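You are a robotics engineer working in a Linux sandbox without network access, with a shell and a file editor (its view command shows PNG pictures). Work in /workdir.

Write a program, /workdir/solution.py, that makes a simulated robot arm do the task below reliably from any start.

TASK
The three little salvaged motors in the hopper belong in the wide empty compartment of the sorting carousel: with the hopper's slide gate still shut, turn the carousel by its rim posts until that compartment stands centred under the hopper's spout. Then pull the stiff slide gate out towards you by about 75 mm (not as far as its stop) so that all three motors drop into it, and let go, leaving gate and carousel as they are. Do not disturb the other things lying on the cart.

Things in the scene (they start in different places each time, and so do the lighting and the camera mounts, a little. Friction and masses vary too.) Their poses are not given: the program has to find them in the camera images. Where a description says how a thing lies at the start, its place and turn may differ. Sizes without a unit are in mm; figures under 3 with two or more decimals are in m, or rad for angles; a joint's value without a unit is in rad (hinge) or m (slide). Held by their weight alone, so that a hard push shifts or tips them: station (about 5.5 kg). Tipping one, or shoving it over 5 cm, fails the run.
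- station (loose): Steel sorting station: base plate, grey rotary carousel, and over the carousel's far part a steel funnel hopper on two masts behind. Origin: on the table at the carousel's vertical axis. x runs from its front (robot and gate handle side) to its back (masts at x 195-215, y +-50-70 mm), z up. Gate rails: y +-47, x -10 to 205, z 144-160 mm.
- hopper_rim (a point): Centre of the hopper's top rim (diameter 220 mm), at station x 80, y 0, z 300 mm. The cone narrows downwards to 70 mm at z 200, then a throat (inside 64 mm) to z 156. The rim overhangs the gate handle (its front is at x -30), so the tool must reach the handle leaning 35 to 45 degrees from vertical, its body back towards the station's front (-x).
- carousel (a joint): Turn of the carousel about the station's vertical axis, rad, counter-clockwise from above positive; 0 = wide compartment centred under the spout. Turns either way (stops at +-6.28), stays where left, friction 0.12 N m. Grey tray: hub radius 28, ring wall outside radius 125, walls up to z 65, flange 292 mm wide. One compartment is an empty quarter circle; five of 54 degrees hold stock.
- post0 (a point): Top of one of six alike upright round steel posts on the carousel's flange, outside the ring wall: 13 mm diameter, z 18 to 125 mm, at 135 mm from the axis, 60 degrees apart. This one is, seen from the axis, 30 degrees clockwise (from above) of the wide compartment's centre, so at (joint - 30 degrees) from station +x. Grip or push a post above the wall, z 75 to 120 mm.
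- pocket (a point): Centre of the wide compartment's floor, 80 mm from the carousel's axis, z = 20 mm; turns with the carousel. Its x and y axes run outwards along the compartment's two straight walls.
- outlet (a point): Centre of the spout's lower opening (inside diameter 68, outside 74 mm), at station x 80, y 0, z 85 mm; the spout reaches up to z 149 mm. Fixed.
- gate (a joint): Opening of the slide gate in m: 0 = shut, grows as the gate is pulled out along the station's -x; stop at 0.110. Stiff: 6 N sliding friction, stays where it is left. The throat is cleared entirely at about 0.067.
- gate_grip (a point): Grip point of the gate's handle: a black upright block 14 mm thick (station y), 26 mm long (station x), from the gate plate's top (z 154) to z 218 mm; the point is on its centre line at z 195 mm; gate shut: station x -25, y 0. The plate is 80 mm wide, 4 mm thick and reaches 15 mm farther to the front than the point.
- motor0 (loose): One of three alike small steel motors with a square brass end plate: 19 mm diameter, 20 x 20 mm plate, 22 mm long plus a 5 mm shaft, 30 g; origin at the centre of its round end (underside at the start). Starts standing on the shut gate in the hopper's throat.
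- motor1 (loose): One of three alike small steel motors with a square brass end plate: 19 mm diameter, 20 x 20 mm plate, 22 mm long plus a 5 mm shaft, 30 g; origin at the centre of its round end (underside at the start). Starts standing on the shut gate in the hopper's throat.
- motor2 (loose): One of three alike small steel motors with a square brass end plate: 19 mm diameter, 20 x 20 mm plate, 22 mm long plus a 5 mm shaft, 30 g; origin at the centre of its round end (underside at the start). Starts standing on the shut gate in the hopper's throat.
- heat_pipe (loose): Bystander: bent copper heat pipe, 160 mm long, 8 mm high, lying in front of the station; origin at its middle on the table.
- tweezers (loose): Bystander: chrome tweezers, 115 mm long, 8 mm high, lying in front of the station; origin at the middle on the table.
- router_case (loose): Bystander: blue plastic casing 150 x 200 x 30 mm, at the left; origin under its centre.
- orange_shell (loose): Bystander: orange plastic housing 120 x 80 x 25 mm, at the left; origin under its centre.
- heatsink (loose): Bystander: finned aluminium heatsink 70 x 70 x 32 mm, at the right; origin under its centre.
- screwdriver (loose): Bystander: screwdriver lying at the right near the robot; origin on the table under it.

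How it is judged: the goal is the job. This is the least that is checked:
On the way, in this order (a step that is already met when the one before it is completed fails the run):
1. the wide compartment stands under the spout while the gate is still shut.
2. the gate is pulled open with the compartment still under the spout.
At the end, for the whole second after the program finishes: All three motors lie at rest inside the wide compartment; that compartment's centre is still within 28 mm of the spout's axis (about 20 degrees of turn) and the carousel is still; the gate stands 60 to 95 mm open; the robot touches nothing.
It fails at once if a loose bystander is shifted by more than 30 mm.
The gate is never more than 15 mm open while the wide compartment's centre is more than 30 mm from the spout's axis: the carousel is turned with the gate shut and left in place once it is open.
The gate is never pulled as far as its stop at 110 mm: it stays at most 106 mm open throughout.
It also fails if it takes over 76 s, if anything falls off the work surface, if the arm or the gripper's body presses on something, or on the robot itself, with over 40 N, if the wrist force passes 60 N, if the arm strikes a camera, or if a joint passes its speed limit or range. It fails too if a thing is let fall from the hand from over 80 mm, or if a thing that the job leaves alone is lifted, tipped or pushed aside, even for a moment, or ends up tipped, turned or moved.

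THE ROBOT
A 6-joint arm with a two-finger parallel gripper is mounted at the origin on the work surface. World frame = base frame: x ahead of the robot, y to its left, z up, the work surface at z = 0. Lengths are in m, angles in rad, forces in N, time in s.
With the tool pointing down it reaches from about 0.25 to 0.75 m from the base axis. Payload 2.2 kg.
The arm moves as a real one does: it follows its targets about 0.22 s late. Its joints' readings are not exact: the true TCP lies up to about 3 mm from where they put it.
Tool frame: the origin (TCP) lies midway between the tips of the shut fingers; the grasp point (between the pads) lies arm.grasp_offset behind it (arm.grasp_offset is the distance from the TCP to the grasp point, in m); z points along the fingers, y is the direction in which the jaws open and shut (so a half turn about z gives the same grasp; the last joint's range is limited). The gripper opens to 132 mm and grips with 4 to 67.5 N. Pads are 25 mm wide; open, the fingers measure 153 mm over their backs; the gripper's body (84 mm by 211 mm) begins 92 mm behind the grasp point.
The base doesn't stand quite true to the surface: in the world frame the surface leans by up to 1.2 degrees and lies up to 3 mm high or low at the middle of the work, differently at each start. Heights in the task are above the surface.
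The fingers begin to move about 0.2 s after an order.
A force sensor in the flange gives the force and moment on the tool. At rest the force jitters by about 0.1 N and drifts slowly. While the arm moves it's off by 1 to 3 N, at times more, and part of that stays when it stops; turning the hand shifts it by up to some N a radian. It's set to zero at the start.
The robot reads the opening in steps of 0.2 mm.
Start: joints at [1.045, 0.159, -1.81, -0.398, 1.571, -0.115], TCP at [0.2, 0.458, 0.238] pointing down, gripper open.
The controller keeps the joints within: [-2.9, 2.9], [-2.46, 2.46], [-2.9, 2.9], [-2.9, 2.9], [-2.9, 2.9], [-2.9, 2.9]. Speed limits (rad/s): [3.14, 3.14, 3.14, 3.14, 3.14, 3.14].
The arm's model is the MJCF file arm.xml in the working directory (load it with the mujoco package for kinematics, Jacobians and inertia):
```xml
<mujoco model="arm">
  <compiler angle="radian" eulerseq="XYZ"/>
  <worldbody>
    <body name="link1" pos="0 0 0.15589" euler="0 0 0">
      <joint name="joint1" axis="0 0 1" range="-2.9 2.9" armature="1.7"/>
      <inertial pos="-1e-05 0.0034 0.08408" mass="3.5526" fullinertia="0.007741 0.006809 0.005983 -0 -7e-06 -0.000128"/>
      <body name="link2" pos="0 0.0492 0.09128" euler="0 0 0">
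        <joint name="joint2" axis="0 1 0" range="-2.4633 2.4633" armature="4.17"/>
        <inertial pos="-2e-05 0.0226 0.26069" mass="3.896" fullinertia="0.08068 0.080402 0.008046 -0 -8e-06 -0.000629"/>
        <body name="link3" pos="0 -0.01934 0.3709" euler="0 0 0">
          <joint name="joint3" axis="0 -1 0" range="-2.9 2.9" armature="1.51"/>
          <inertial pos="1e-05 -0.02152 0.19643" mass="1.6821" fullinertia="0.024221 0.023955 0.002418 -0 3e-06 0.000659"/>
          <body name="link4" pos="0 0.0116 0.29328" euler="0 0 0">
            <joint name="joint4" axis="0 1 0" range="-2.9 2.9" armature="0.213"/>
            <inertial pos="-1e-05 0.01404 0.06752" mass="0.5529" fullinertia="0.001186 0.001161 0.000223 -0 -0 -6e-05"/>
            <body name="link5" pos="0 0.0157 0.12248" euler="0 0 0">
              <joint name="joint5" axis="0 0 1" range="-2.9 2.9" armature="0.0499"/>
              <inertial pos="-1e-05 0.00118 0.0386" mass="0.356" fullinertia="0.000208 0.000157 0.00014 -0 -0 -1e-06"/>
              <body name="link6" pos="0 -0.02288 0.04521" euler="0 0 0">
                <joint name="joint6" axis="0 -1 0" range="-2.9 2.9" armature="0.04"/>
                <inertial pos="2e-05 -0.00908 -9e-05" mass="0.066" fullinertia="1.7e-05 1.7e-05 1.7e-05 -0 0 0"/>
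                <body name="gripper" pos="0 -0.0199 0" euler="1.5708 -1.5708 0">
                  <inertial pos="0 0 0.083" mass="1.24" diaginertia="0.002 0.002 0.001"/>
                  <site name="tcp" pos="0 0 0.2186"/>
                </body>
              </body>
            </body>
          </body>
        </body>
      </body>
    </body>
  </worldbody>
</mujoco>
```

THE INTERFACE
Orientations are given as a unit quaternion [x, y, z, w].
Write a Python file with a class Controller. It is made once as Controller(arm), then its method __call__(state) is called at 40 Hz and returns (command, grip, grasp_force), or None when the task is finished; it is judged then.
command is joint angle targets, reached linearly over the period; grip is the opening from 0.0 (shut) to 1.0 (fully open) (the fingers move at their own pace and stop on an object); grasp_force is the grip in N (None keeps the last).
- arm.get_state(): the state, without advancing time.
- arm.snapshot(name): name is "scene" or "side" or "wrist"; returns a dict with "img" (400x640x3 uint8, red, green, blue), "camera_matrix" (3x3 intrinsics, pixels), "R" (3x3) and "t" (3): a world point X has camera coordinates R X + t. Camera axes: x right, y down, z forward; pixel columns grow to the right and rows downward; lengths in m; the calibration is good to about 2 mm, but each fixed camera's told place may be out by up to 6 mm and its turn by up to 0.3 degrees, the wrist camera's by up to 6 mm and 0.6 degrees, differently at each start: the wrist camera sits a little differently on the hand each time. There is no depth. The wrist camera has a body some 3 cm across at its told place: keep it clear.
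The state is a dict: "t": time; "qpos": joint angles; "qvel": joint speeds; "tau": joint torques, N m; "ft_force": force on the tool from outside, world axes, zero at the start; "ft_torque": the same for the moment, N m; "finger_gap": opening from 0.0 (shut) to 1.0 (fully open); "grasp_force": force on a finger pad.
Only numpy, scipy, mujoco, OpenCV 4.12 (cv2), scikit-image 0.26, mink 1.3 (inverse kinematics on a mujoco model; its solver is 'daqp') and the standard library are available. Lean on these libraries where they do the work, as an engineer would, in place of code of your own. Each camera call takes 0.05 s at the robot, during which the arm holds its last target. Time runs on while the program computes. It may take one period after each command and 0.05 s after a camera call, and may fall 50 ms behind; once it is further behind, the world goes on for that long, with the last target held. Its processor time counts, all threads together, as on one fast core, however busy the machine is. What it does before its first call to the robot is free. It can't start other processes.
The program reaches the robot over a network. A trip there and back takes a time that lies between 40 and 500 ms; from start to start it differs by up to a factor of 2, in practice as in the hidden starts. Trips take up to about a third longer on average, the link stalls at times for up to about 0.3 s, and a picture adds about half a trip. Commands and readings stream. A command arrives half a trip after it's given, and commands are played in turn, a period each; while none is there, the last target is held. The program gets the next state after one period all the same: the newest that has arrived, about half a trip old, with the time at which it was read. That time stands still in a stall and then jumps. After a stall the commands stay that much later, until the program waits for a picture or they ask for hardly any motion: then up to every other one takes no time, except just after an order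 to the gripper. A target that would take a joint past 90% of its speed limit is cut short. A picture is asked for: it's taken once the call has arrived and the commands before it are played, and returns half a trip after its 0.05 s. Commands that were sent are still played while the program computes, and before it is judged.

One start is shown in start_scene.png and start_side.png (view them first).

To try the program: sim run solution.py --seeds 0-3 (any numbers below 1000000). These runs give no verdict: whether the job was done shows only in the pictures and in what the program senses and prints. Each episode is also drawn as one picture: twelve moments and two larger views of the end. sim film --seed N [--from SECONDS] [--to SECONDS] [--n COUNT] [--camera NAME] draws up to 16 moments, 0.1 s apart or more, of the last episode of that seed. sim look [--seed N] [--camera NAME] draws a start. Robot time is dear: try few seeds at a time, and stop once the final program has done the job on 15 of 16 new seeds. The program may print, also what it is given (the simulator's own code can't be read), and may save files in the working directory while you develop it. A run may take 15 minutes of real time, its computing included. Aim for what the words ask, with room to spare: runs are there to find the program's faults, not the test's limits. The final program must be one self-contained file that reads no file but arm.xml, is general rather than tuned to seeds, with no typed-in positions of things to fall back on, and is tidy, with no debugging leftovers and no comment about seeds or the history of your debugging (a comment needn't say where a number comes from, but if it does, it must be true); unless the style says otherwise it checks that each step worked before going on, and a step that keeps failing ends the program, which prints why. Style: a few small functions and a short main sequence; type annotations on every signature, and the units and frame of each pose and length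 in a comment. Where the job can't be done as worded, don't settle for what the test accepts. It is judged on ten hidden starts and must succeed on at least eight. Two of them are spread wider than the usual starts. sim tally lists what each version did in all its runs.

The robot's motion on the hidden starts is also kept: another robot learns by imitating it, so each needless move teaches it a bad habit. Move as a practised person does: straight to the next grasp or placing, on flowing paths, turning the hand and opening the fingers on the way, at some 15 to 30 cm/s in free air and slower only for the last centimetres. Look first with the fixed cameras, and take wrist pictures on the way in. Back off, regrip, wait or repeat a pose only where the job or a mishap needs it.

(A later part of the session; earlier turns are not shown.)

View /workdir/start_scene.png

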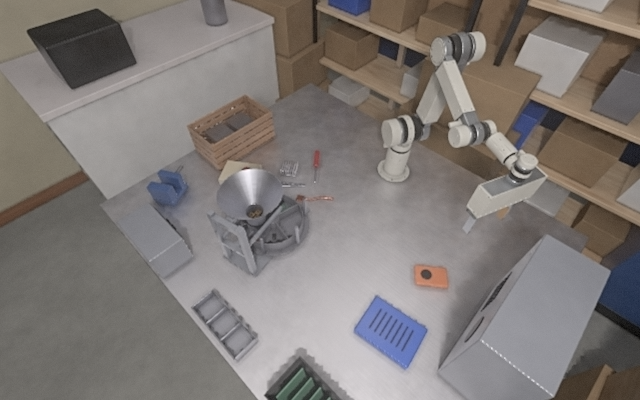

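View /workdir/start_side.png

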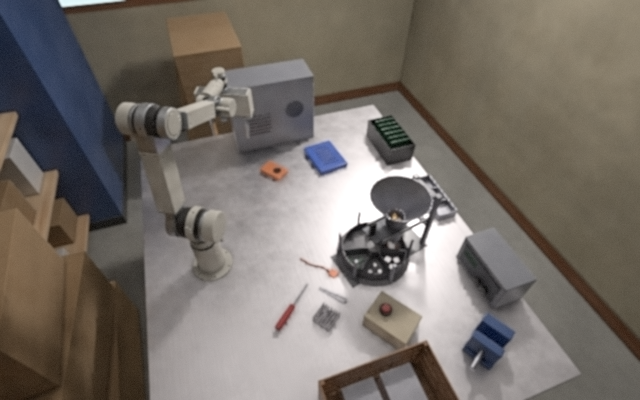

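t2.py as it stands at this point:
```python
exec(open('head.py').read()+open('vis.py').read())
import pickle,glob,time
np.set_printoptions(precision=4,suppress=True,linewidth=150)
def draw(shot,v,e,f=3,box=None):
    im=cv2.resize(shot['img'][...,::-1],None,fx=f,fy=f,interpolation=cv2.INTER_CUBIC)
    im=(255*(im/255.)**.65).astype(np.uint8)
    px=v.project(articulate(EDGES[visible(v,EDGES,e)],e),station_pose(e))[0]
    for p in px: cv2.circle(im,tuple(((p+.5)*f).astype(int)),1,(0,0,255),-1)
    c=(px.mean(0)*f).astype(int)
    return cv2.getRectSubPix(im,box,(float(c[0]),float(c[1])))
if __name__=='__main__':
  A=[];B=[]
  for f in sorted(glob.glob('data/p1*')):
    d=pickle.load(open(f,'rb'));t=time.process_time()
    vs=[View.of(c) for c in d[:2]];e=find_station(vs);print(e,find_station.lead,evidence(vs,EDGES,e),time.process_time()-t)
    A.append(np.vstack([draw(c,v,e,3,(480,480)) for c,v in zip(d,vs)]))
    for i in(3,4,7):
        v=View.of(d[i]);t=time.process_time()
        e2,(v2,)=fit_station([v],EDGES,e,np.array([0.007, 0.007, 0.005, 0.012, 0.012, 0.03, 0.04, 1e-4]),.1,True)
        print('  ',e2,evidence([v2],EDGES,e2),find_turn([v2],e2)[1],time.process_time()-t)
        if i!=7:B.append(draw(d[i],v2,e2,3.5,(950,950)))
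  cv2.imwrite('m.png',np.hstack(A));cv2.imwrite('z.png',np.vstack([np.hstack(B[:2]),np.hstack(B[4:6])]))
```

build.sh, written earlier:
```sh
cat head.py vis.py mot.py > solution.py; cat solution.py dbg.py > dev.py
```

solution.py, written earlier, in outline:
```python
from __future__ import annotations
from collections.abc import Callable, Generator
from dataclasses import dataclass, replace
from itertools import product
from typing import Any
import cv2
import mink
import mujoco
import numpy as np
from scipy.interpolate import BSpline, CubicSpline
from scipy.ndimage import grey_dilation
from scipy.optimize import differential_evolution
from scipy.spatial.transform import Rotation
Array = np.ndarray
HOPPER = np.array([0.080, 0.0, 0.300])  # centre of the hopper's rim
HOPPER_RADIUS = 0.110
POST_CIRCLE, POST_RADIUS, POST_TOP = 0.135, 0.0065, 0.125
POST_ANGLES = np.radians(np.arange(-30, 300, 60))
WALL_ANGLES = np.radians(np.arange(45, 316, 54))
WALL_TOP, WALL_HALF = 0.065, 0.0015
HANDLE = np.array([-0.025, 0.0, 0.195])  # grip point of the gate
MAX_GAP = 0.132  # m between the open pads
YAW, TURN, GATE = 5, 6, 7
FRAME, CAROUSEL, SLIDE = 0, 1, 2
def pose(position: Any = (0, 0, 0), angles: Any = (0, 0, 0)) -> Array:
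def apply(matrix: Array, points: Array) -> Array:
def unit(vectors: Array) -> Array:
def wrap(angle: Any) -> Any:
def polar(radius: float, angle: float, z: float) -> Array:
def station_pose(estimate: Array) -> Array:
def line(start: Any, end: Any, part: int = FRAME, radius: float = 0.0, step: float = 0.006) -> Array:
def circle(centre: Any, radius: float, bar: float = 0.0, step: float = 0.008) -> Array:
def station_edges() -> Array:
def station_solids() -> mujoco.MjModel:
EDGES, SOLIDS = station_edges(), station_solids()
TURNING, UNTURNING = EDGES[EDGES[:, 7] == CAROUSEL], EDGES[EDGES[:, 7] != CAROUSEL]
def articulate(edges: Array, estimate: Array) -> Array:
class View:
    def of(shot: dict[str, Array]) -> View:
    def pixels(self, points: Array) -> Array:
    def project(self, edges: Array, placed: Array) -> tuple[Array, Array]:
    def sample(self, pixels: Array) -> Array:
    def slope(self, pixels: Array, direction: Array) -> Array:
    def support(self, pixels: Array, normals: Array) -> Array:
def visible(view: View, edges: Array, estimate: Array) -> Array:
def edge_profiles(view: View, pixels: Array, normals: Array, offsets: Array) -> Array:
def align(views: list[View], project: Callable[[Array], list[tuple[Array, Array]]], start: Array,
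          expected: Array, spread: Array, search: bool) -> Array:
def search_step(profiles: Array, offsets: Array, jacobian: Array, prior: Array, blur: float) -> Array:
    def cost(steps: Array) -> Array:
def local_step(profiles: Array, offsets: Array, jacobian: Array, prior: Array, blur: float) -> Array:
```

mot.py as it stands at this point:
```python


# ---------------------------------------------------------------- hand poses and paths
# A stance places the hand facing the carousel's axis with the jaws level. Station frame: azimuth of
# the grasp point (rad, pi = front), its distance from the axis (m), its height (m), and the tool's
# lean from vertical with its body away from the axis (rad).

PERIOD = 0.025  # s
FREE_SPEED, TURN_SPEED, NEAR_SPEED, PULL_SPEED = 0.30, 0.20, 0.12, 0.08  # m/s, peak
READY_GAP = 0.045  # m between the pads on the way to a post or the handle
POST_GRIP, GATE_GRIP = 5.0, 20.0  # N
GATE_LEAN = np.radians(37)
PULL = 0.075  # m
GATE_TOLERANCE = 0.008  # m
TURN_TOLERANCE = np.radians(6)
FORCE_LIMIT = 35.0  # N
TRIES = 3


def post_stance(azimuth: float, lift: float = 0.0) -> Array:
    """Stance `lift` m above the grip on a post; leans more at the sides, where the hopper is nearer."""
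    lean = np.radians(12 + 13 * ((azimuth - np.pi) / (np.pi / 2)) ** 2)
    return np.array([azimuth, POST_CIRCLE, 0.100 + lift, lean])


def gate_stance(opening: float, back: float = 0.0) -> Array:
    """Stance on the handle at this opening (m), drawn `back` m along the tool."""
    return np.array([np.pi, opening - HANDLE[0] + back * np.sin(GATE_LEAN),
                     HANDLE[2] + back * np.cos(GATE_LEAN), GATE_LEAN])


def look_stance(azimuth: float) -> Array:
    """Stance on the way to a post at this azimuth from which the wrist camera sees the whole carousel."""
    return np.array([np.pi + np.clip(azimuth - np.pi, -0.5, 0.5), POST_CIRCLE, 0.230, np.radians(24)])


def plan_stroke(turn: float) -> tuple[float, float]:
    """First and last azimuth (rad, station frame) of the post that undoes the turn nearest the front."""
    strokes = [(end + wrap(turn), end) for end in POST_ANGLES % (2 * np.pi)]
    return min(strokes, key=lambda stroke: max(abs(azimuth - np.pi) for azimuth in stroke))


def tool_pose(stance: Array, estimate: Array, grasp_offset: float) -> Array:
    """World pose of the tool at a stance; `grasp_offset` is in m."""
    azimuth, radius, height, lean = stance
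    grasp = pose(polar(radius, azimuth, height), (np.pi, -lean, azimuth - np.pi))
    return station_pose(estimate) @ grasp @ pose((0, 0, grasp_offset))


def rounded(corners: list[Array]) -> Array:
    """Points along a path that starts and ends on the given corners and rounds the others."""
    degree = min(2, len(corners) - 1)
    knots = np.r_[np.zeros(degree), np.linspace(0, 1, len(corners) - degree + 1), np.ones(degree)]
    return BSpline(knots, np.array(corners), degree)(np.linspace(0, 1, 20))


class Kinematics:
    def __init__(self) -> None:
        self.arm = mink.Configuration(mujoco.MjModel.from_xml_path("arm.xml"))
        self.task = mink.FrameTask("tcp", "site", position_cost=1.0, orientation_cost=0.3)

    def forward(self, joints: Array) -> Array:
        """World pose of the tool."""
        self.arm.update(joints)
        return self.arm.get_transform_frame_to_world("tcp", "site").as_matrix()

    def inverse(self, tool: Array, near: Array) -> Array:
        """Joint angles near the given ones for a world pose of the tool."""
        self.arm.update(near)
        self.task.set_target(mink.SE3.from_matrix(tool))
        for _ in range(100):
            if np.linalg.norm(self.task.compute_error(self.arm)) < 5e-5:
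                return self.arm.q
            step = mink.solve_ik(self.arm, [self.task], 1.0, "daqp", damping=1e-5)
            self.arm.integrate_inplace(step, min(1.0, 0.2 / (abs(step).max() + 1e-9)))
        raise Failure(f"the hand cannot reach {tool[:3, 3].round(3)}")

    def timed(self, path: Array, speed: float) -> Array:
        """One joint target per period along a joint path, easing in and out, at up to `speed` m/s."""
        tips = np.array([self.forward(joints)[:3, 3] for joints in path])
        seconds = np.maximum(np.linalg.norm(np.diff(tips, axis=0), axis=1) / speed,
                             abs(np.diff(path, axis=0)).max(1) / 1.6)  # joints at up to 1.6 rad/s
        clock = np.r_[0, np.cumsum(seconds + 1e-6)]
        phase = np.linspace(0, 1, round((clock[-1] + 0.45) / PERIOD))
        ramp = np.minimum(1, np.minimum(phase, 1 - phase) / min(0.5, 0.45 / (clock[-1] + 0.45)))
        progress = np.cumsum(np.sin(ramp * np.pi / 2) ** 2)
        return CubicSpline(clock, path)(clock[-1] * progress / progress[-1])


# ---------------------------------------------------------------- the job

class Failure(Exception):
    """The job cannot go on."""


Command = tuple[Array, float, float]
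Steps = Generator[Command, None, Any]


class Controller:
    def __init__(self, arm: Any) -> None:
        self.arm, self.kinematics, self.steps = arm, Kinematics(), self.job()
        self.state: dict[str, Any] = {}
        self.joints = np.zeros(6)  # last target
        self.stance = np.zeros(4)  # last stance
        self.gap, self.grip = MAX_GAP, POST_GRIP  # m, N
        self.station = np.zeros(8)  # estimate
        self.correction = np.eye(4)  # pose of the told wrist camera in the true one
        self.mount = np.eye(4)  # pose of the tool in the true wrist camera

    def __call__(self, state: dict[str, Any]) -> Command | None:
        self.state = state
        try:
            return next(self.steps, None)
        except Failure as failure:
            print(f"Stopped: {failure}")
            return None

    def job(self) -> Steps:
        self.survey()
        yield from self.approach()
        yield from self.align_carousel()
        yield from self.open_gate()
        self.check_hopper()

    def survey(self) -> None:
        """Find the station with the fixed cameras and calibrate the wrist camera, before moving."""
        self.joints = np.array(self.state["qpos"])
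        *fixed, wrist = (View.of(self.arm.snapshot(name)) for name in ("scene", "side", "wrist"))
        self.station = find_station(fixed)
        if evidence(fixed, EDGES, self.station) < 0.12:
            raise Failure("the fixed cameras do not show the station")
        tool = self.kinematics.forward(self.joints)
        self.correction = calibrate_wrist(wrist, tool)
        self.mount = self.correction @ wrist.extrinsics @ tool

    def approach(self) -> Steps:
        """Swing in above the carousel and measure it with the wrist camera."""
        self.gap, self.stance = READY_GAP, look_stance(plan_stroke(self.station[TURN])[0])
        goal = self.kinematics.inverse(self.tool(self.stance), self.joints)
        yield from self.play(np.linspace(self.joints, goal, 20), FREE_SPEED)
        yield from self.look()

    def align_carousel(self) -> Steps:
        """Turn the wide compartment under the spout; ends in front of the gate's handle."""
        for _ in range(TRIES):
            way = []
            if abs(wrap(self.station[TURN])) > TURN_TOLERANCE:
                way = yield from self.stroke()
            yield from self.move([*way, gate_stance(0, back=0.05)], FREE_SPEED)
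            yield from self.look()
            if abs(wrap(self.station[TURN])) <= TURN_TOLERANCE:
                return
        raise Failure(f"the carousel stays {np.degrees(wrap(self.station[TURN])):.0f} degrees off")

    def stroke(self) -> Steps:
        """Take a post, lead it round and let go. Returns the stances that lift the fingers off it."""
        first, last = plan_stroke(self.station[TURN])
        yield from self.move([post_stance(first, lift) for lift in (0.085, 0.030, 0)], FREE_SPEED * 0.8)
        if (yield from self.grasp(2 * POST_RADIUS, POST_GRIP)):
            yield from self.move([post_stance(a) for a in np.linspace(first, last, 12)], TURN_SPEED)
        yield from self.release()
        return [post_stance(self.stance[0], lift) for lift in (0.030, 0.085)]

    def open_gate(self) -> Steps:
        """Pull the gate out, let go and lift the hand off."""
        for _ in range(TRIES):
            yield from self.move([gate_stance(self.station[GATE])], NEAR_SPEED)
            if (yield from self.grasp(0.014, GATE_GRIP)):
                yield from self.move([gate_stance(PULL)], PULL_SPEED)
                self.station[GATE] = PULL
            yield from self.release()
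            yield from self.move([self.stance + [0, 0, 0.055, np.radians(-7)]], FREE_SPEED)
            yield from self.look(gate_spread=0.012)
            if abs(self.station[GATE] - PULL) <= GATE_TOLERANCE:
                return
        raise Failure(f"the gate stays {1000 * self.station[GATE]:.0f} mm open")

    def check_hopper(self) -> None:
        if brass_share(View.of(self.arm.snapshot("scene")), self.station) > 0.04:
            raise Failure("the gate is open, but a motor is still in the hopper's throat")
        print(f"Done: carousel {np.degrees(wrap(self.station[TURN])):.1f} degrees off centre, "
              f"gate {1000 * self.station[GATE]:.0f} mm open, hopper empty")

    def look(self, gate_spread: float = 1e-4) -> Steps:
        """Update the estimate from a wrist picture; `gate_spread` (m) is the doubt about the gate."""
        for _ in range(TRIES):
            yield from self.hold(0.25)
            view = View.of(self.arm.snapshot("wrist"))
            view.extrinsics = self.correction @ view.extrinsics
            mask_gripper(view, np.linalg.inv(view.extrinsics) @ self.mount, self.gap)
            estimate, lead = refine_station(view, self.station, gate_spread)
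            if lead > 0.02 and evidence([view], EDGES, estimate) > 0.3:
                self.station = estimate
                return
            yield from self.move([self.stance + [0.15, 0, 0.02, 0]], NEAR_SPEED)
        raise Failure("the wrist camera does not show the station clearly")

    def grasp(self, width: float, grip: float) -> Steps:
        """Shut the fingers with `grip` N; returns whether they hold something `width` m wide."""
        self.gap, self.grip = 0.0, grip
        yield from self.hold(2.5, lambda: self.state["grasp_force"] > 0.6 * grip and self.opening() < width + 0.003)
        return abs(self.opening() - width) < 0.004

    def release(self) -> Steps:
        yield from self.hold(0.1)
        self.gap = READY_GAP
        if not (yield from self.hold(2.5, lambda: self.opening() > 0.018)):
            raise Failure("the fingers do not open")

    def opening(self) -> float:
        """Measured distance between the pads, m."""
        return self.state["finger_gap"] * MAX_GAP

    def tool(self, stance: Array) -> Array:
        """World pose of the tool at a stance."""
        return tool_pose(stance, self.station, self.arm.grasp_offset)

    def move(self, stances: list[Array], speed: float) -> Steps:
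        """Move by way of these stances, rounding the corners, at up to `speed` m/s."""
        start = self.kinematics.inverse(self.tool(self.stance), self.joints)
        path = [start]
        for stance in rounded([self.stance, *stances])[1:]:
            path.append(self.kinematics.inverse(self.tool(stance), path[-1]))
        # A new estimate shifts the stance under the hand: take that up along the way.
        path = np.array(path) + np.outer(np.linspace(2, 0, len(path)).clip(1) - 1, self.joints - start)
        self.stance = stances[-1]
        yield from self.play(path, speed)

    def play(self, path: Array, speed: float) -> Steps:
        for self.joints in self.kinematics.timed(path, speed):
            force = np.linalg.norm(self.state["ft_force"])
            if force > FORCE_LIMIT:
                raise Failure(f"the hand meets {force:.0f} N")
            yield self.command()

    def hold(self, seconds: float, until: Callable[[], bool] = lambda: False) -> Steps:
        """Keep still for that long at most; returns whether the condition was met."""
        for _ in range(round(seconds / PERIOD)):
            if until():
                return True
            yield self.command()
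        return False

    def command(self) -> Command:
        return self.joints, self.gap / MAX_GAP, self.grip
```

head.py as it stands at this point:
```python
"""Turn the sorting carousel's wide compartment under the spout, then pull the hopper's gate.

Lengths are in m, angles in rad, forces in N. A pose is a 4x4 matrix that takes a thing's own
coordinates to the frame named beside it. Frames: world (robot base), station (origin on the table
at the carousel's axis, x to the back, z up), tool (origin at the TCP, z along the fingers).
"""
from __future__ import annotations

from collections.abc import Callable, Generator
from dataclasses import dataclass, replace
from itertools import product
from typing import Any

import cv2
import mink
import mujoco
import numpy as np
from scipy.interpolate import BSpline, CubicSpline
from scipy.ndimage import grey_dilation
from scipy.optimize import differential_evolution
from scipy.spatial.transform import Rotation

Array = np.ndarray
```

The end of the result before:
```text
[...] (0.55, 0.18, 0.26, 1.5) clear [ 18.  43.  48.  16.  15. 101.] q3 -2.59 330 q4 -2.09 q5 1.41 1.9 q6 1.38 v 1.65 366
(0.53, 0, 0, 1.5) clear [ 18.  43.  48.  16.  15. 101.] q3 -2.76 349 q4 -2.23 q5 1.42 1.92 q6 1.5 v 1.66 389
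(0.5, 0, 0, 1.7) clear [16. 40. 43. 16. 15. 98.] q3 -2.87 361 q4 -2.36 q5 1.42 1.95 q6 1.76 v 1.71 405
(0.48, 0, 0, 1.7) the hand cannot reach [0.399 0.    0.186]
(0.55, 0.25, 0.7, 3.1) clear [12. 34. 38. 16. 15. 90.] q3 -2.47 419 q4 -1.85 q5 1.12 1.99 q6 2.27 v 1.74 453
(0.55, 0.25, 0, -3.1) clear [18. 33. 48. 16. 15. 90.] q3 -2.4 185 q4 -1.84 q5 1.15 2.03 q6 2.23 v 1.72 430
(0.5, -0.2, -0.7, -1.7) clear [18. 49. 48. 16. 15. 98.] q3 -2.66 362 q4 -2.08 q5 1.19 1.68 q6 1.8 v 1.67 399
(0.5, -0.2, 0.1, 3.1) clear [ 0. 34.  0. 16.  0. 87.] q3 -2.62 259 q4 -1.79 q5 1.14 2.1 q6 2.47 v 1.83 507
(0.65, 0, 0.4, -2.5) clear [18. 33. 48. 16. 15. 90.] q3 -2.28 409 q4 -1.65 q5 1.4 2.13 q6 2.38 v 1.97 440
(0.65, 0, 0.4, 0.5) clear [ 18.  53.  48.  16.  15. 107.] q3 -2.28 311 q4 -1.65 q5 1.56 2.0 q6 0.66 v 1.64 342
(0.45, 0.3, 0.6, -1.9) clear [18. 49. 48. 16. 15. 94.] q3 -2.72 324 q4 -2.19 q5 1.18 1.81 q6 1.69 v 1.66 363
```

```bash
cd /workdir; python - <<'E'
s=open('mot.py').read()
s=s.replace('''def gate_stance(opening: float, back: float = 0.0) -> Array:
    """Stance on the handle at this opening (m), drawn `back` m along the tool."""
    return np.array([np.pi, opening - HANDLE[0] + back * np.sin(GATE_LEAN),
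                     HANDLE[2] + back * np.cos(GATE_LEAN), GATE_LEAN])''','''def gate_stance(opening: float, back: float = 0.0, lean: float = GATE_LEAN) -> Array:
    """Stance on the handle at this opening (m), drawn `back` m along the tool."""
    return np.array([np.pi, opening - HANDLE[0] + back * np.sin(lean), HANDLE[2] + back * np.cos(lean), lean])''')
s=s.replace("[gate_stance(PULL)], PULL","[self.pulled_stance()], PULL")
s=s.replace('''    def check_hopper(''','''    def pulled_stance(self) -> Array:
        """Where the pull ends. Clear of the hopper's rim, the hand rights itself if the elbow needs the room."""
        for lean in np.linspace(GATE_LEAN, np.radians(17), 11):
            stance = gate_stance(PULL, lean=lean)
            with suppress(Failure):
                if abs(self.kinematics.inverse(self.tool(stance), self.joints)[2]) < ELBOW_LIMIT:
                    break
        return stance

    def check_hopper(''')
s=s.replace("TRIES = 3","ELBOW_LIMIT = 2.72  # rad; keeps the wrist away from the upper arm\nTRIES = 3")
s=s.replace("move([gate_stance(self.station[GATE])], NEAR","move([gate_stance(self.station[GATE], lean=lean)], NEAR").replace('''lift the hand off."""
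''','''lift the hand off."""
''')
s=s.replace("            yield from self.move([gate_stance(self.station[GATE], lean=lean)]","            lean = np.interp(self.station[GATE], (0, PULL), (GATE_LEAN, end[3]))\n            yield from self.move([gate_stance(self.station[GATE], lean=lean)]")
s=s.replace('''lift the hand off."""
''','''lift the hand off."""
        end = self.pulled_stance()
''').replace("[self.pulled_stance()], PULL","[end], PULL")
open('mot.py','w').write(s)
s=open('head.py').read().replace("from dataclasses","from contextlib import suppress\nfrom dataclasses");open('head.py','w').write(s)
s=open('chk.py').read().replace("'q3',","np.argmin(res,0)*2,'q3',");open('chk.py','w').write(s)
E
sh build.sh; python chk.py
```

```text
(0.53, 0.02, -0.3, 1.95) clear [18. 36. 48. 16. 15. 93.] [318 148 284 242 376 148] q3 -2.68 374 q4 -2.09 q5 1.27 1.97 q6 1.67 v 1.66 411
(0.55, 0.18, 0.26, 1.5) clear [ 18.  43.  48.  16.  15. 101.] [274 124 240 196 332 124] q3 -2.59 330 q4 -2.09 q5 1.41 1.9 q6 1.38 v 1.65 366
(0.53, 0, 0, 1.5) clear [ 18.  43.  48.  16.  15. 101.] [294 142 258 214 352 142] q3 -2.71 350 q4 -2.02 q5 1.42 1.92 q6 1.5 v 1.66 388
(0.5, 0, 0, 1.7) clear [16. 40. 43. 16. 15. 98.] [ 64 144  70 236 286 144] q3 -2.73 195 q4 -2.09 q5 1.42 1.95 q6 1.76 v 1.71 399
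(0.48, 0, 0, 1.7) clear [17. 40. 37. 16. 15. 98.] [ 60 144  68 232 288 144] q3 -2.79 194 q4 -2.15 q5 1.42 1.95 q6 1.79 v 1.7 400
(0.55, 0.25, 0.7, 3.1) clear [12. 34. 38. 16. 15. 90.] [ 44 134  50 260 420 250] q3 -2.47 419 q4 -1.85 q5 1.12 1.99 q6 2.27 v 1.74 453
(0.55, 0.25, 0, -3.1) clear [18. 33. 48. 16. 15. 90.] [342 228 306 110 398 228] q3 -2.4 185 q4 -1.84 q5 1.15 2.03 q6 2.23 v 1.72 430
(0.5, -0.2, -0.7, -1.7) clear [18. 49. 48. 16. 15. 98.] [306 226 272 234 364 150] q3 -2.66 362 q4 -2.08 q5 1.19 1.68 q6 1.8 v 1.67 399
(0.5, -0.2, 0.1, 3.1) clear [ 0. 34.  0. 16.  0. 87.] [ 98 184  98 184 106 184] q3 -2.62 259 q4 -1.79 q5 1.14 2.1 q6 2.47 v 1.83 507
(0.65, 0, 0.4, -2.5) clear [18. 33. 48. 16. 15. 90.] [354 238 332 250 410 238] q3 -2.28 409 q4 -1.65 q5 1.4 2.13 q6 2.38 v 1.97 440
(0.65, 0, 0.4, 0.5) clear [ 18.  53.  48.  16.  15. 107.] [256 140 234 138 312 178] q3 -2.28 311 q4 -1.65 q5 1.56 2.0 q6 0.66 v 1.64 342
(0.45, 0.3, 0.6, -1.9) clear [18. 49. 48. 16. 15. 94.] [268 184 234 190 326 100] q3 -2.7 325 q4 -2.07 q5 1.18 1.81 q6 1.69 v 1.66 363
```

```bash
cd /workdir; python - <<'E'
s=open('mot.py').read()
s=s.replace('''        goal = self.kinematics.inverse(self.tool(self.stance), self.joints)
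        yield from self.play(np.linspace(self.joints, goal, 20), FREE_SPEED)
''','''        wide = self.kinematics.inverse(self.tool(SWING_STANCE), self.joints)
        goal = self.kinematics.inverse(self.tool(self.stance), wide)
        yield from self.play(rounded([self.joints, wide, goal]), FREE_SPEED)
''')
s=s.replace("PULL = 0.075","SWING_STANCE = np.array([np.radians(140), 0.220, 0.240, np.radians(12)])  # bends the way in round the hopper\nPULL = 0.075")
s=s.replace("12 + 13 *","10 + 15 *").replace("-0.5, 0.5), POST","-0.4, 0.4), POST")
open('mot.py','w').write(s)
E
sh build.sh; python chk.py && sim run dev.py --seeds 0-1
```

```text
(0.53, 0.02, -0.3, 1.95) clear [18. 35. 48. 16. 15. 91.] [324 154 290 246 382 154] q3 -2.68 380 q4 -2.09 q5 1.28 1.96 q6 1.67 v 1.64 417
(0.55, 0.18, 0.26, 1.5) clear [18. 39. 48. 16. 15. 97.] [278 126 242 198 334 126] q3 -2.59 333 q4 -2.09 q5 1.42 1.88 q6 1.37 v 1.65 369
(0.53, 0, 0, 1.5) clear [18. 39. 48. 16. 15. 97.] [294 142 260 214 352 142] q3 -2.71 351 q4 -2.02 q5 1.44 1.9 q6 1.48 v 1.66 389
(0.5, 0, 0, 1.7) clear [18. 37. 48. 16. 15. 95.] [308 146 272 232 288 146] q3 -2.71 364 q4 -2.09 q5 1.44 1.94 q6 1.75 v 1.66 401
(0.48, 0, 0, 1.7) clear [18. 37. 48. 16. 15. 95.] [310 146 276 234 292 146] q3 -2.76 197 q4 -2.15 q5 1.44 1.94 q6 1.78 v 1.67 403
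(0.55, 0.25, 0.7, 3.1) clear [18. 33. 48. 16. 15. 90.] [366 136 330 262 422 252] q3 -2.47 421 q4 -1.85 q5 1.12 1.99 q6 2.27 v 1.74 455
(0.55, 0.25, 0, -3.1) clear [18. 33. 48. 16. 15. 90.] [350 238 316 120 408 238] q3 -2.4 406 q4 -1.84 q5 1.15 2.03 q6 2.23 v 1.72 439
(0.5, -0.2, -0.7, -1.7) clear [18. 43. 48. 16. 15. 95.] [308 232 272 236 364 152] q3 -2.66 363 q4 -2.08 q5 1.2 1.67 q6 1.79 v 1.66 400
(0.5, -0.2, 0.1, 3.1) clear [18. 33. 48. 16. 15. 87.] [412 178 384 178 392 178] q3 -2.6 253 q4 -1.79 q5 1.14 2.1 q6 2.46 v 1.83 500
(0.65, 0, 0.4, -2.5) clear [18. 33. 48. 16. 15. 89.] [354 240 342 250 412 240] q3 -2.28 410 q4 -1.65 q5 1.42 2.13 q6 2.38 v 1.97 441
(0.65, 0, 0.4, 0.5) clear [ 18.  46.  48.  16.  15. 100.] [252 134 230 134 308 174] q3 -2.28 307 q4 -1.65 q5 1.56 2.0 q6 0.66 v 1.65 338
(0.45, 0.3, 0.6, -1.9) clear [18. 43. 48. 16. 15. 92.] [276 196 240 198 334 108] q3 -2.7 332 q4 -2.07 q5 1.19 1.8 q6 1.69 v 1.66 370
seed 0: ran (17.51 s, 1.98 s of it while the program computed)
  peaks (forces smoothed over 0.04 s; joint_speed as a share of its limit): {'wrist_N': 12.39, 'joint_speed': 0.52}
  printed:
    survey [0.5317, 0.0263, -0.0001, 0.0134, 0.0014, -0.2968, 1.96, -0.0] [0.002  0.0014 0.0015]
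    look [0.5303, 0.0242, 0.0024, 0.0185, 0.01, -0.2975, 1.9575, 0.0] lead 0.217 ev 0.565 cpu 0.36
    look [0.5313, 0.026, 0.0022, 0.0225, 0.0076, -0.2954, 0.0407, 0.0001] lead 0.094 ev 0.608 cpu 0.37
    look [0.5307, 0.0252, 0.0025, 0.0208, 0.0124, -0.2892, 0.0349, 0.0716] lead 0.165 ev 0.621 cpu 0.35
    Done: carousel 2.0 degrees off centre, gate 72 mm open, hopper empty
    brass [0.0, 0.0] min q3 -2.66
seed 1: ran (16.28 s, 2.01 s of it while the program computed)
  peaks (forces smoothed over 0.04 s; joint_speed as a share of its limit): {'wrist_N': 11.05, 'joint_speed': 0.51}
  printed:
    survey [0.5515, 0.1755, -0.0008, -0.0043, 0.0147, 0.2637, 1.4866, -0.0] [-0.0021  0.0017  0.0019]
    look [0.5498, 0.176, -0.0022, -0.0087, 0.025, 0.2563, 1.4871, 0.0] lead 0.238 ev 0.577 cpu 0.34
    look [0.5483, 0.178, -0.0017, -0.0018, 0.0296, 0.2582, 0.0318, 0.0001] lead 0.184 ev 0.655 cpu 0.36
    look [0.5488, 0.1772, -0.0025, -0.0056, 0.0293, 0.2542, 0.0339, 0.0726] lead 0.163 ev 0.621 cpu 0.33
    Done: carousel 1.9 degrees off centre, gate 73 mm open, hopper empty
    brass [0.328, 0.0] min q3 -2.56
seed 0 drawn, picture: /workdir/pics/film_7_0.png
seed 1 drawn, picture: /workdir/pics/film_7_1.png
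2 run
```

View /workdir/pics/film_7_0.png

```bash
cd /workdir; cat > an.py <<'E'
from solution import *
import pickle,glob,sys,os
from t2 import draw
np.set_printoptions(precision=1,suppress=True,linewidth=170)
K=Kinematics()
def trace(f,step=8):
    L=pickle.load(open(f,'rb'));S=station_pose(L['looks'][0][5]);Si=np.linalg.inv(S)
    for st,r in L['ticks'][:-1:step]:
        p=(Si@K.forward(st['qpos']))[:3,3]*1e3;c=(Si@K.forward(r[0]))[:3,3]*1e3
        print('%.2f'%st['t'],p,c,'F',Si[:3,:3]@st['ft_force'],'gap %.1f/%.0f g %.1f'%(st['finger_gap']*132,r[1]*132,st['grasp_force']))
def sheet(fs):
    rows=[]
    for f in fs:
        L=pickle.load(open(f,'rb'));row=[]
        for i,X,free,_,_,e in L['looks'][:3]:
            v=View.of(L['shots'][i]);v.extrinsics=X;v.free=free;row.append(draw(L['shots'][i],v,e,1.5,(480,480)))
        while len(row)<3:row.append(row[0]*0)
        sm=[]
        for c in(L['shots'][0],L['shots'][-2],L['shots'][1],L['shots'][-1]):
            v=View.of(c);u=v.pixels(apply(v.extrinsics@station_pose(e),np.array([.08,0,.19 if c['name']=='scene' else .06])))
            sm.append(cv2.resize(cv2.getRectSubPix(c['img'][...,::-1].copy(),(48,48),tuple(u)),(240,240),interpolation=cv2.INTER_CUBIC))
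        rows.append(np.hstack(row+[np.vstack([np.hstack(sm[:2]),np.hstack(sm[2:])])]))
    cv2.imwrite('z.png',np.vstack(rows))
def latest(n): return sorted(glob.glob('data/r_*'),key=os.path.getmtime)[-n:]
E
python -c "
from an import *
fs=latest(2);trace(sorted(fs)[0],6);sheet(fs)"
```

View /workdir/z.png

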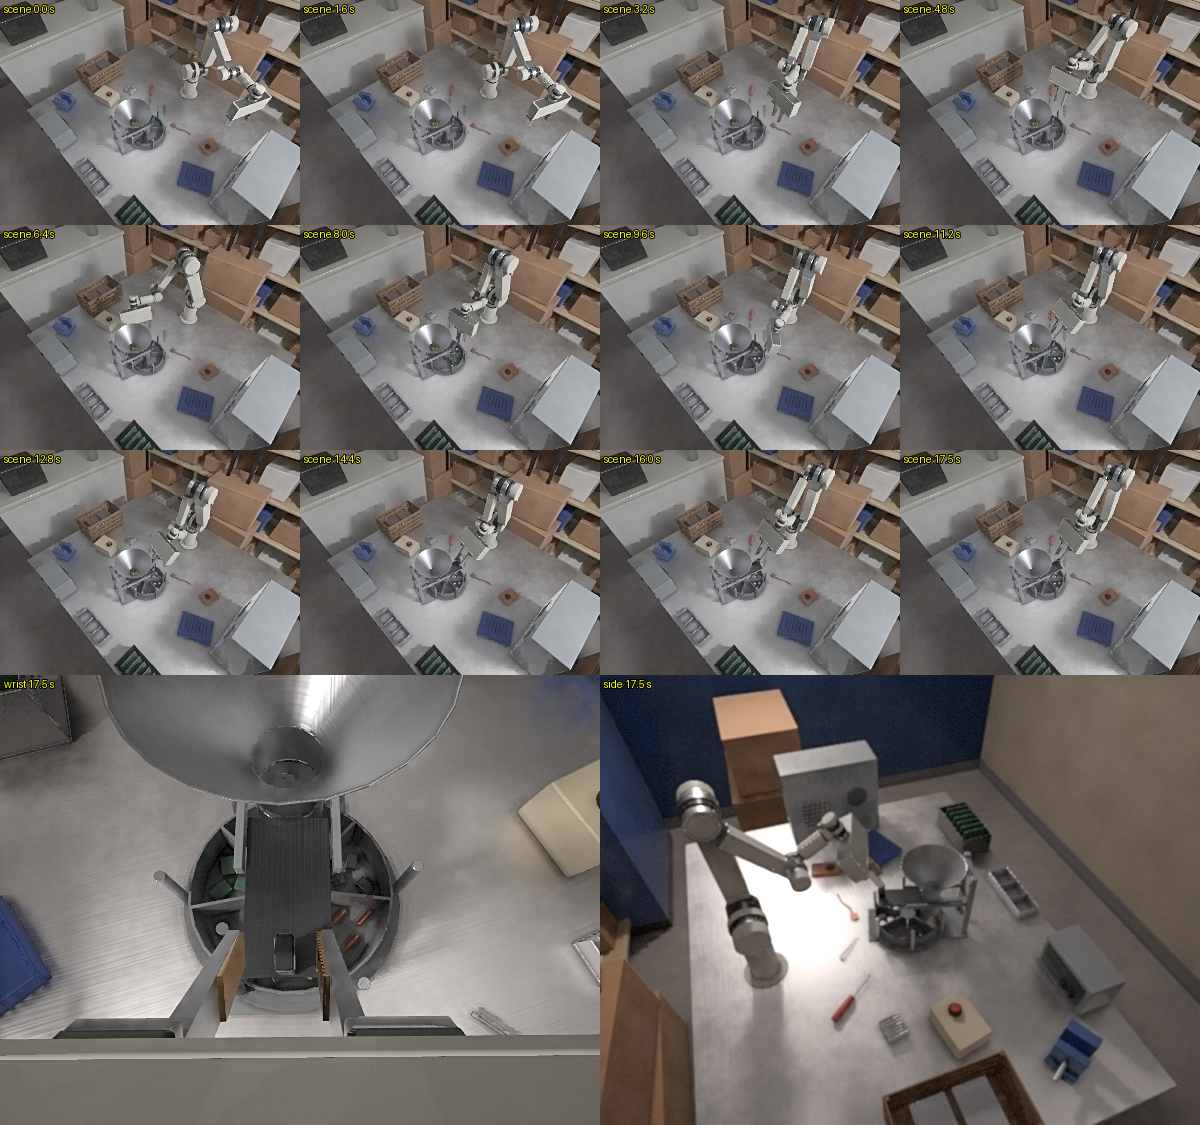

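```text
0.00 [-446.9  321.1  223.9] [-446.9  321.1  223.9] F [0. 0. 0.] gap 132.1/45 g 0.0
1.59 [-446.9  321.1  223.9] [-442.   319.9  223.8] F [ 0.1 -0.1  0.1] gap 132.1/45 g 0.0
1.74 [-446.9  321.1  223.9] [-417.9  313.5  223.5] F [0.2 0.2 0.2] gap 128.8/45 g 0.0
1.89 [-440.5  319.9  223.6] [-377.6  299.9  223. ] F [0.4 1.  0.5] gap 92.2/45 g 0.0
2.04 [-417.8  313.5  221.8] [-336.   281.5  222.2] F [ 2.   1.2 -0.6] gap 52.2/45 g 0.0
2.19 [-382.3  301.7  221.3] [-296.5  259.2  221.3] F [ 1.9 -0.1 -0.5] gap 45.4/45 g 0.0
2.34 [-342.6  284.8  220.6] [-259.3  233.   220.1] F [5.6 0.9 0.2] gap 45.0/45 g 0.0
2.49 [-303.2  263.4  219.8] [-225.1  203.2  218.7] F [ 5.3 -2.3 -0.5] gap 45.0/45 g 0.0
2.64 [-266.2  238.4  218.7] [-194.4  169.8  217. ] F [ 8.2 -3.1  0.2] gap 45.0/45 g 0.0
2.79 [-232.3  210.1  217.4] [-167.7  133.   215.3] F [ 9.6 -3.3 -0.5] gap 45.0/45 g 0.0
2.94 [-200.6  177.3  215.9] [-145.9   93.2  213.6] F [10.7 -3.7  0.9] gap 45.0/45 g 0.0
3.09 [-173.1  141.4  214.2] [-129.7   50.9  212.4] F [ 9.5 -3.4  2.2] gap 45.0/45 g 0.0
3.24 [-150.1  102.2  212.6] [-120.5    6.9  212.4] F [11.  -6.7  2.4] gap 45.0/45 g 0.0
3.39 [-132.7   60.2  211.4] [-119.1  -26.3  213.9] F [ 9.3 -7.2  2.9] gap 45.0/45 g 0.0
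3.55 [-122.2   16.   211.1] [-120.7  -43.8  215.5] F [11.  -7.3  1.3] gap 45.0/45 g 0.0
3.69 [-119.6  -15.7  211.9] [-121.3  -47.9  215.9] F [ 9.1 -6.7  3.5] gap 45.0/45 g 0.0
3.84 [-120.2  -35.9  213.2] [-121.3  -47.9  215.9] F [ 8.6 -4.6  3.9] gap 45.0/45 g 0.0
3.99 [-120.9  -44.   214.2] [-121.3  -47.9  215.9] F [ 7.7 -3.3  4.1] gap 45.0/45 g 0.0
4.62 [-121.3  -47.9  215.9] [-120.7  -49.2  215.5] F [ 7.9 -4.   3.6] gap 45.0/45 g 0.0
4.78 [-121.2  -48.   216. ] [-116.6  -57.7  212.3] F [ 7.8 -4.   3.7] gap 45.0/45 g 0.0
4.92 [-119.9  -49.9  216.5] [-106.9  -73.3  205.7] F [ 7.7 -2.7  4. ] gap 45.0/45 g 0.0
5.08 [-118.   -57.6  212.8] [-92.8 -89.7 197.6] F [ 6.9 -3.5  2.5] gap 45.0/45 g 0.0
5.22 [-109.4  -70.4  207. ] [ -74.7 -104.8  188.2] F [ 8.1 -3.   3.9] gap 45.0/45 g 0.0
5.38 [-96.  -85.5 199.5] [ -52.2 -117.8  176.4] F [ 4.8 -1.   3.8] gap 45.0/45 g 0.0
5.53 [ -77.3 -101.3  190.2] [ -25.  -127.2  158.9] F [ 4.1 -1.1  4.7] gap 45.0/45 g 0.0
5.67 [ -57.5 -113.2  180.5] [ -17.8 -129.4  124.9] F [3.5 0.2 5.4] gap 45.0/45 g 0.0
5.83 [ -31.4 -124.2  163.1] [ -17.8 -129.4   98.3] F [ 3.5 -1.8  5.3] gap 45.0/45 g 0.0
5.97 [ -23.5 -127.7  134.3] [ -17.8 -129.4   89.6] F [1.6 0.3 4.3] gap 45.0/45 g 0.0
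6.12 [ -17.4 -129.7  110.2] [ -17.8 -129.4   89.4] F [ 0.2 -0.1  3.4] gap 45.0/0 g 0.0
6.27 [ -17.4 -129.7   97.8] [ -17.8 -129.4   89.4] F [-0.5 -1.1  3.2] gap 45.0/0 g 0.0
6.42 [ -17.3 -129.8   92.7] [ -17.8 -129.4   89.4] F [-0.5 -0.3  3.3] gap 38.8/0 g 0.0
6.58 [ -16.9 -129.8   91.2] [ -18.  -129.4   89.4] F [-2.5 -2.3  9.3] gap 12.7/0 g 5.0
6.72 [ -16.5 -129.9   91.2] [ -24.  -128.5   89.3] F [-1.3 -2.1 11.1] gap 12.7/0 g 5.0
6.87 [ -16.5 -129.9   91.2] [ -41.7 -124.3   89.2] F [ 0.3 -1.9 11. ] gap 12.7/0 g 5.0
7.03 [ -22.1 -129.9   89.4] [ -64.1 -115.    89. ] F [ 3.6  1.7 12.3] gap 12.7/0 g 5.0
7.18 [ -38.7 -126.7   88.1] [ -83.8 -102.1   88.9] F [ 2.2 -0.4 12.6] gap 12.7/0 g 5.0
7.31 [ -55.7 -120.4   87.3] [-100.2  -86.6   88.8] F [ 3.1 -2.8 11.2] gap 12.7/0 g 5.0
7.47 [ -78.  -107.2   86.5] [-113.3  -69.    88.8] F [ 2.2 -3.8  9.7] gap 12.7/0 g 5.0
7.62 [-94.5 -93.   86.2] [-123.1  -49.8   88.7] F [ 4.1 -4.7  7. ] gap 12.9/0 g 5.0
7.78 [-109.4  -74.9   85.9] [-129.7  -29.2   88.7] F [ 4.9 -4.5  6. ] gap 12.7/0 g 5.0
7.92 [-120.   -56.2   85.7] [-132.8   -7.5   88.7] F [ 4.2 -4.3  6.4] gap 12.7/0 g 5.0
8.07 [-127.7  -36.1   85.6] [-132.1   14.9   88.7] F [16.3 -2.4 -2.2] gap 12.7/0 g 5.0
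8.22 [-131.9  -15.7   85.7] [-127.4   37.8   88.7] F [14.  -6.5 -4.3] gap 12.7/0 g 5.0
8.38 [-132.9    5.7   86. ] [-119.9   57.    88.7] F [  9.1 -10.9  -3.9] gap 12.7/0 g 5.0
8.53 [-129.7   28.8   85.9] [-115.4   65.5   88.7] F [ 0.5 -7.3  2.6] gap 12.7/0 g 5.0
8.67 [-124.2   47.    86. ] [-114.9   66.3   88.7] F [ 3.6 -9.9 -0.2] gap 12.7/0 g 5.0
8.81 [-119.8   57.2   86.1] [-114.9   66.3   88.7] F [  6.7 -10.1  -2.2] gap 12.7/45 g 5.0
8.97 [-117.8   61.1   86.1] [-114.9   66.3   88.7] F [  7.1 -12.5  -3.6] gap 12.7/45 g 5.0
9.12 [-114.6   64.1   88.5] [-114.9   66.3   88.8] F [ 10.1 -11.5   3.5] gap 26.1/45 g 0.0
9.28 [-113.9   65.9   89.5] [-114.9   66.3   96.4] F [  9.6 -11.7   2.6] gap 44.2/45 g 0.0
9.43 [-115.    65.9   88.7] [-114.9   66.3  125.3] F [  9.6 -11.8   2.6] gap 45.0/45 g 0.0
9.58 [-116.4   65.4   95.6] [-110.6   56.2  166.2] F [ 10.  -11.8   1.1] gap 45.0/45 g 0.0
9.72 [-116.    66.   113.2] [-92.1  28.5 192.4] F [  8.8 -12.3  -0.3] gap 45.0/45 g 0.0
9.88 [-110.3   62.   148.6] [-73.8  12.3 208.2] F [ 9.3 -9.4  3.4] gap 45.0/45 g 0.0
10.03 [-96.   45.3 179.2] [-57.9   3.6 219.4] F [ 8.7 -7.6  1.2] gap 45.0/45 g 0.0
10.17 [-80.7  28.8 198.1] [-49.4   0.4 224.9] F [ 7.7 -7.5  3.6] gap 45.0/45 g 0.0
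10.32 [-63.5  15.3 215.3] [-48.2  -0.  225.7] F [ 9.8 -8.1  5.1] gap 45.0/45 g 0.0
10.47 [-53.8   8.5 222.7] [-48.2  -0.  225.7] F [ 9.5 -6.7  5.4] gap 45.0/45 g 0.0
11.14 [-48.1   0.2 226. ] [-48.2   0.  225.7] F [ 8.1 -7.4  5.7] gap 45.0/45 g 0.0
11.29 [-48.1  -0.  225.9] [-46.2   0.1 223.2] F [ 8.3 -7.2  5.2] gap 45.0/45 g 0.0
11.43 [-47.8   0.  225.6] [-39.1   0.6 213.7] F [ 8.4 -6.7  5.4] gap 45.0/45 g 0.0
11.58 [-46.    0.1 222.1] [-28.7   1.  199.9] F [ 8.2 -6.9  6. ] gap 45.0/45 g 0.0
11.74 [-41.   -0.2 210.9] [-20.7   1.1 189.3] F [ 9.2 -8.6  5.9] gap 45.0/45 g 0.0
11.89 [-32.2   0.1 198.9] [-18.    1.1 185.7] F [ 9.7 -8.1  5. ] gap 45.0/45 g 0.0
12.04 [-25.1   0.1 189. ] [-17.9   1.1 185.6] F [ 8.5 -7.3  5. ] gap 45.0/0 g 0.0
12.19 [-20.6   0.6 186. ] [-17.9   1.1 185.6] F [ 8.7 -7.2  5.4] gap 45.0/0 g 0.0
12.34 [-18.9   0.9 185.7] [-17.9   1.1 185.6] F [ 8.4 -6.8  5.8] gap 33.5/0 g 0.0
12.48 [-18.4   0.5 185.7] [-18.    1.1 185.6] F [ -1.8 -10.5  10.1] gap 14.0/0 g 20.0
12.64 [-18.4   0.5 185.7] [-20.9   1.1 185.7] F [ -2.1 -10.6  10.4] gap 14.0/0 g 20.0
12.79 [-18.4   0.5 185.7] [-29.9   1.1 185.6] F [ -1.8 -10.4   8.3] gap 14.0/0 g 20.0
12.93 [-18.9   0.5 185.8] [-42.    1.1 185.6] F [15.7 -4.8  0.5] gap 14.0/0 g 20.0
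13.07 [-24.8   0.  185.7] [-54.4   1.  185.6] F [16.6 -1.7  6.2] gap 14.0/0 g 20.0
13.24 [-36.8  -0.1 185.5] [-66.7   1.  185.6] F [15.9 -2.2  5.3] gap 14.0/0 g 20.0
13.38 [-48.   -0.3 185.4] [-79.    1.  185.6] F [16.5 -2.9  4.8] gap 14.0/0 g 20.0
13.53 [-60.3  -0.4 185.3] [-88.8   1.  185.6] F [15.6 -2.4  4.2] gap 14.0/0 g 20.0
13.70 [-73.5  -0.5 185.1] [-92.6   0.9 185.6] F [15.9 -4.2  4.5] gap 14.0/0 g 20.0
13.84 [-82.2  -0.5 185. ] [-92.8   0.9 185.6] F [14.8 -5.1  4.8] gap 14.0/0 g 20.0
13.99 [-86.9  -0.6 184.9] [-92.8   0.9 185.6] F [14.4 -4.9  5.4] gap 14.0/45 g 20.0
14.14 [-88.4  -0.6 184.9] [-92.8   0.9 185.6] F [14.8 -4.6  4. ] gap 14.0/45 g 20.0
14.28 [-89.6  -0.9 184.5] [-92.8   0.9 185.6] F [ 8.6 -7.2  5.6] gap 27.3/45 g 0.0
14.44 [-91.4  -0.2 185. ] [-92.9   0.9 188.7] F [ 8.9 -7.   5.3] gap 44.4/45 g 0.0
14.59 [-91.9   0.7 186.9] [-93.2   0.9 200.5] F [ 8.9 -6.7  5.7] gap 45.0/45 g 0.0
14.74 [-95.4  -0.2 187. ] [-93.6   0.8 218.8] F [ 8.5 -7.6  4.4] gap 45.0/45 g 0.0
14.89 [-96.4   2.3 196.3] [-93.9   0.7 234.2] F [ 8.4 -7.8  4.4] gap 45.0/45 g 0.0
15.04 [-95.9   3.4 212.3] [-94.1   0.7 239.6] F [ 8.  -7.5  4.9] gap 45.0/45 g 0.0
15.18 [-95.8   3.6 226.3] [-94.1   0.7 239.8] F [ 9.  -6.3  5.7] gap 45.0/45 g 0.0
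15.34 [-96.6   3.3 235.3] [-94.1   0.7 239.8] F [ 8.7 -7.2  4.4] gap 45.0/45 g 0.0
```

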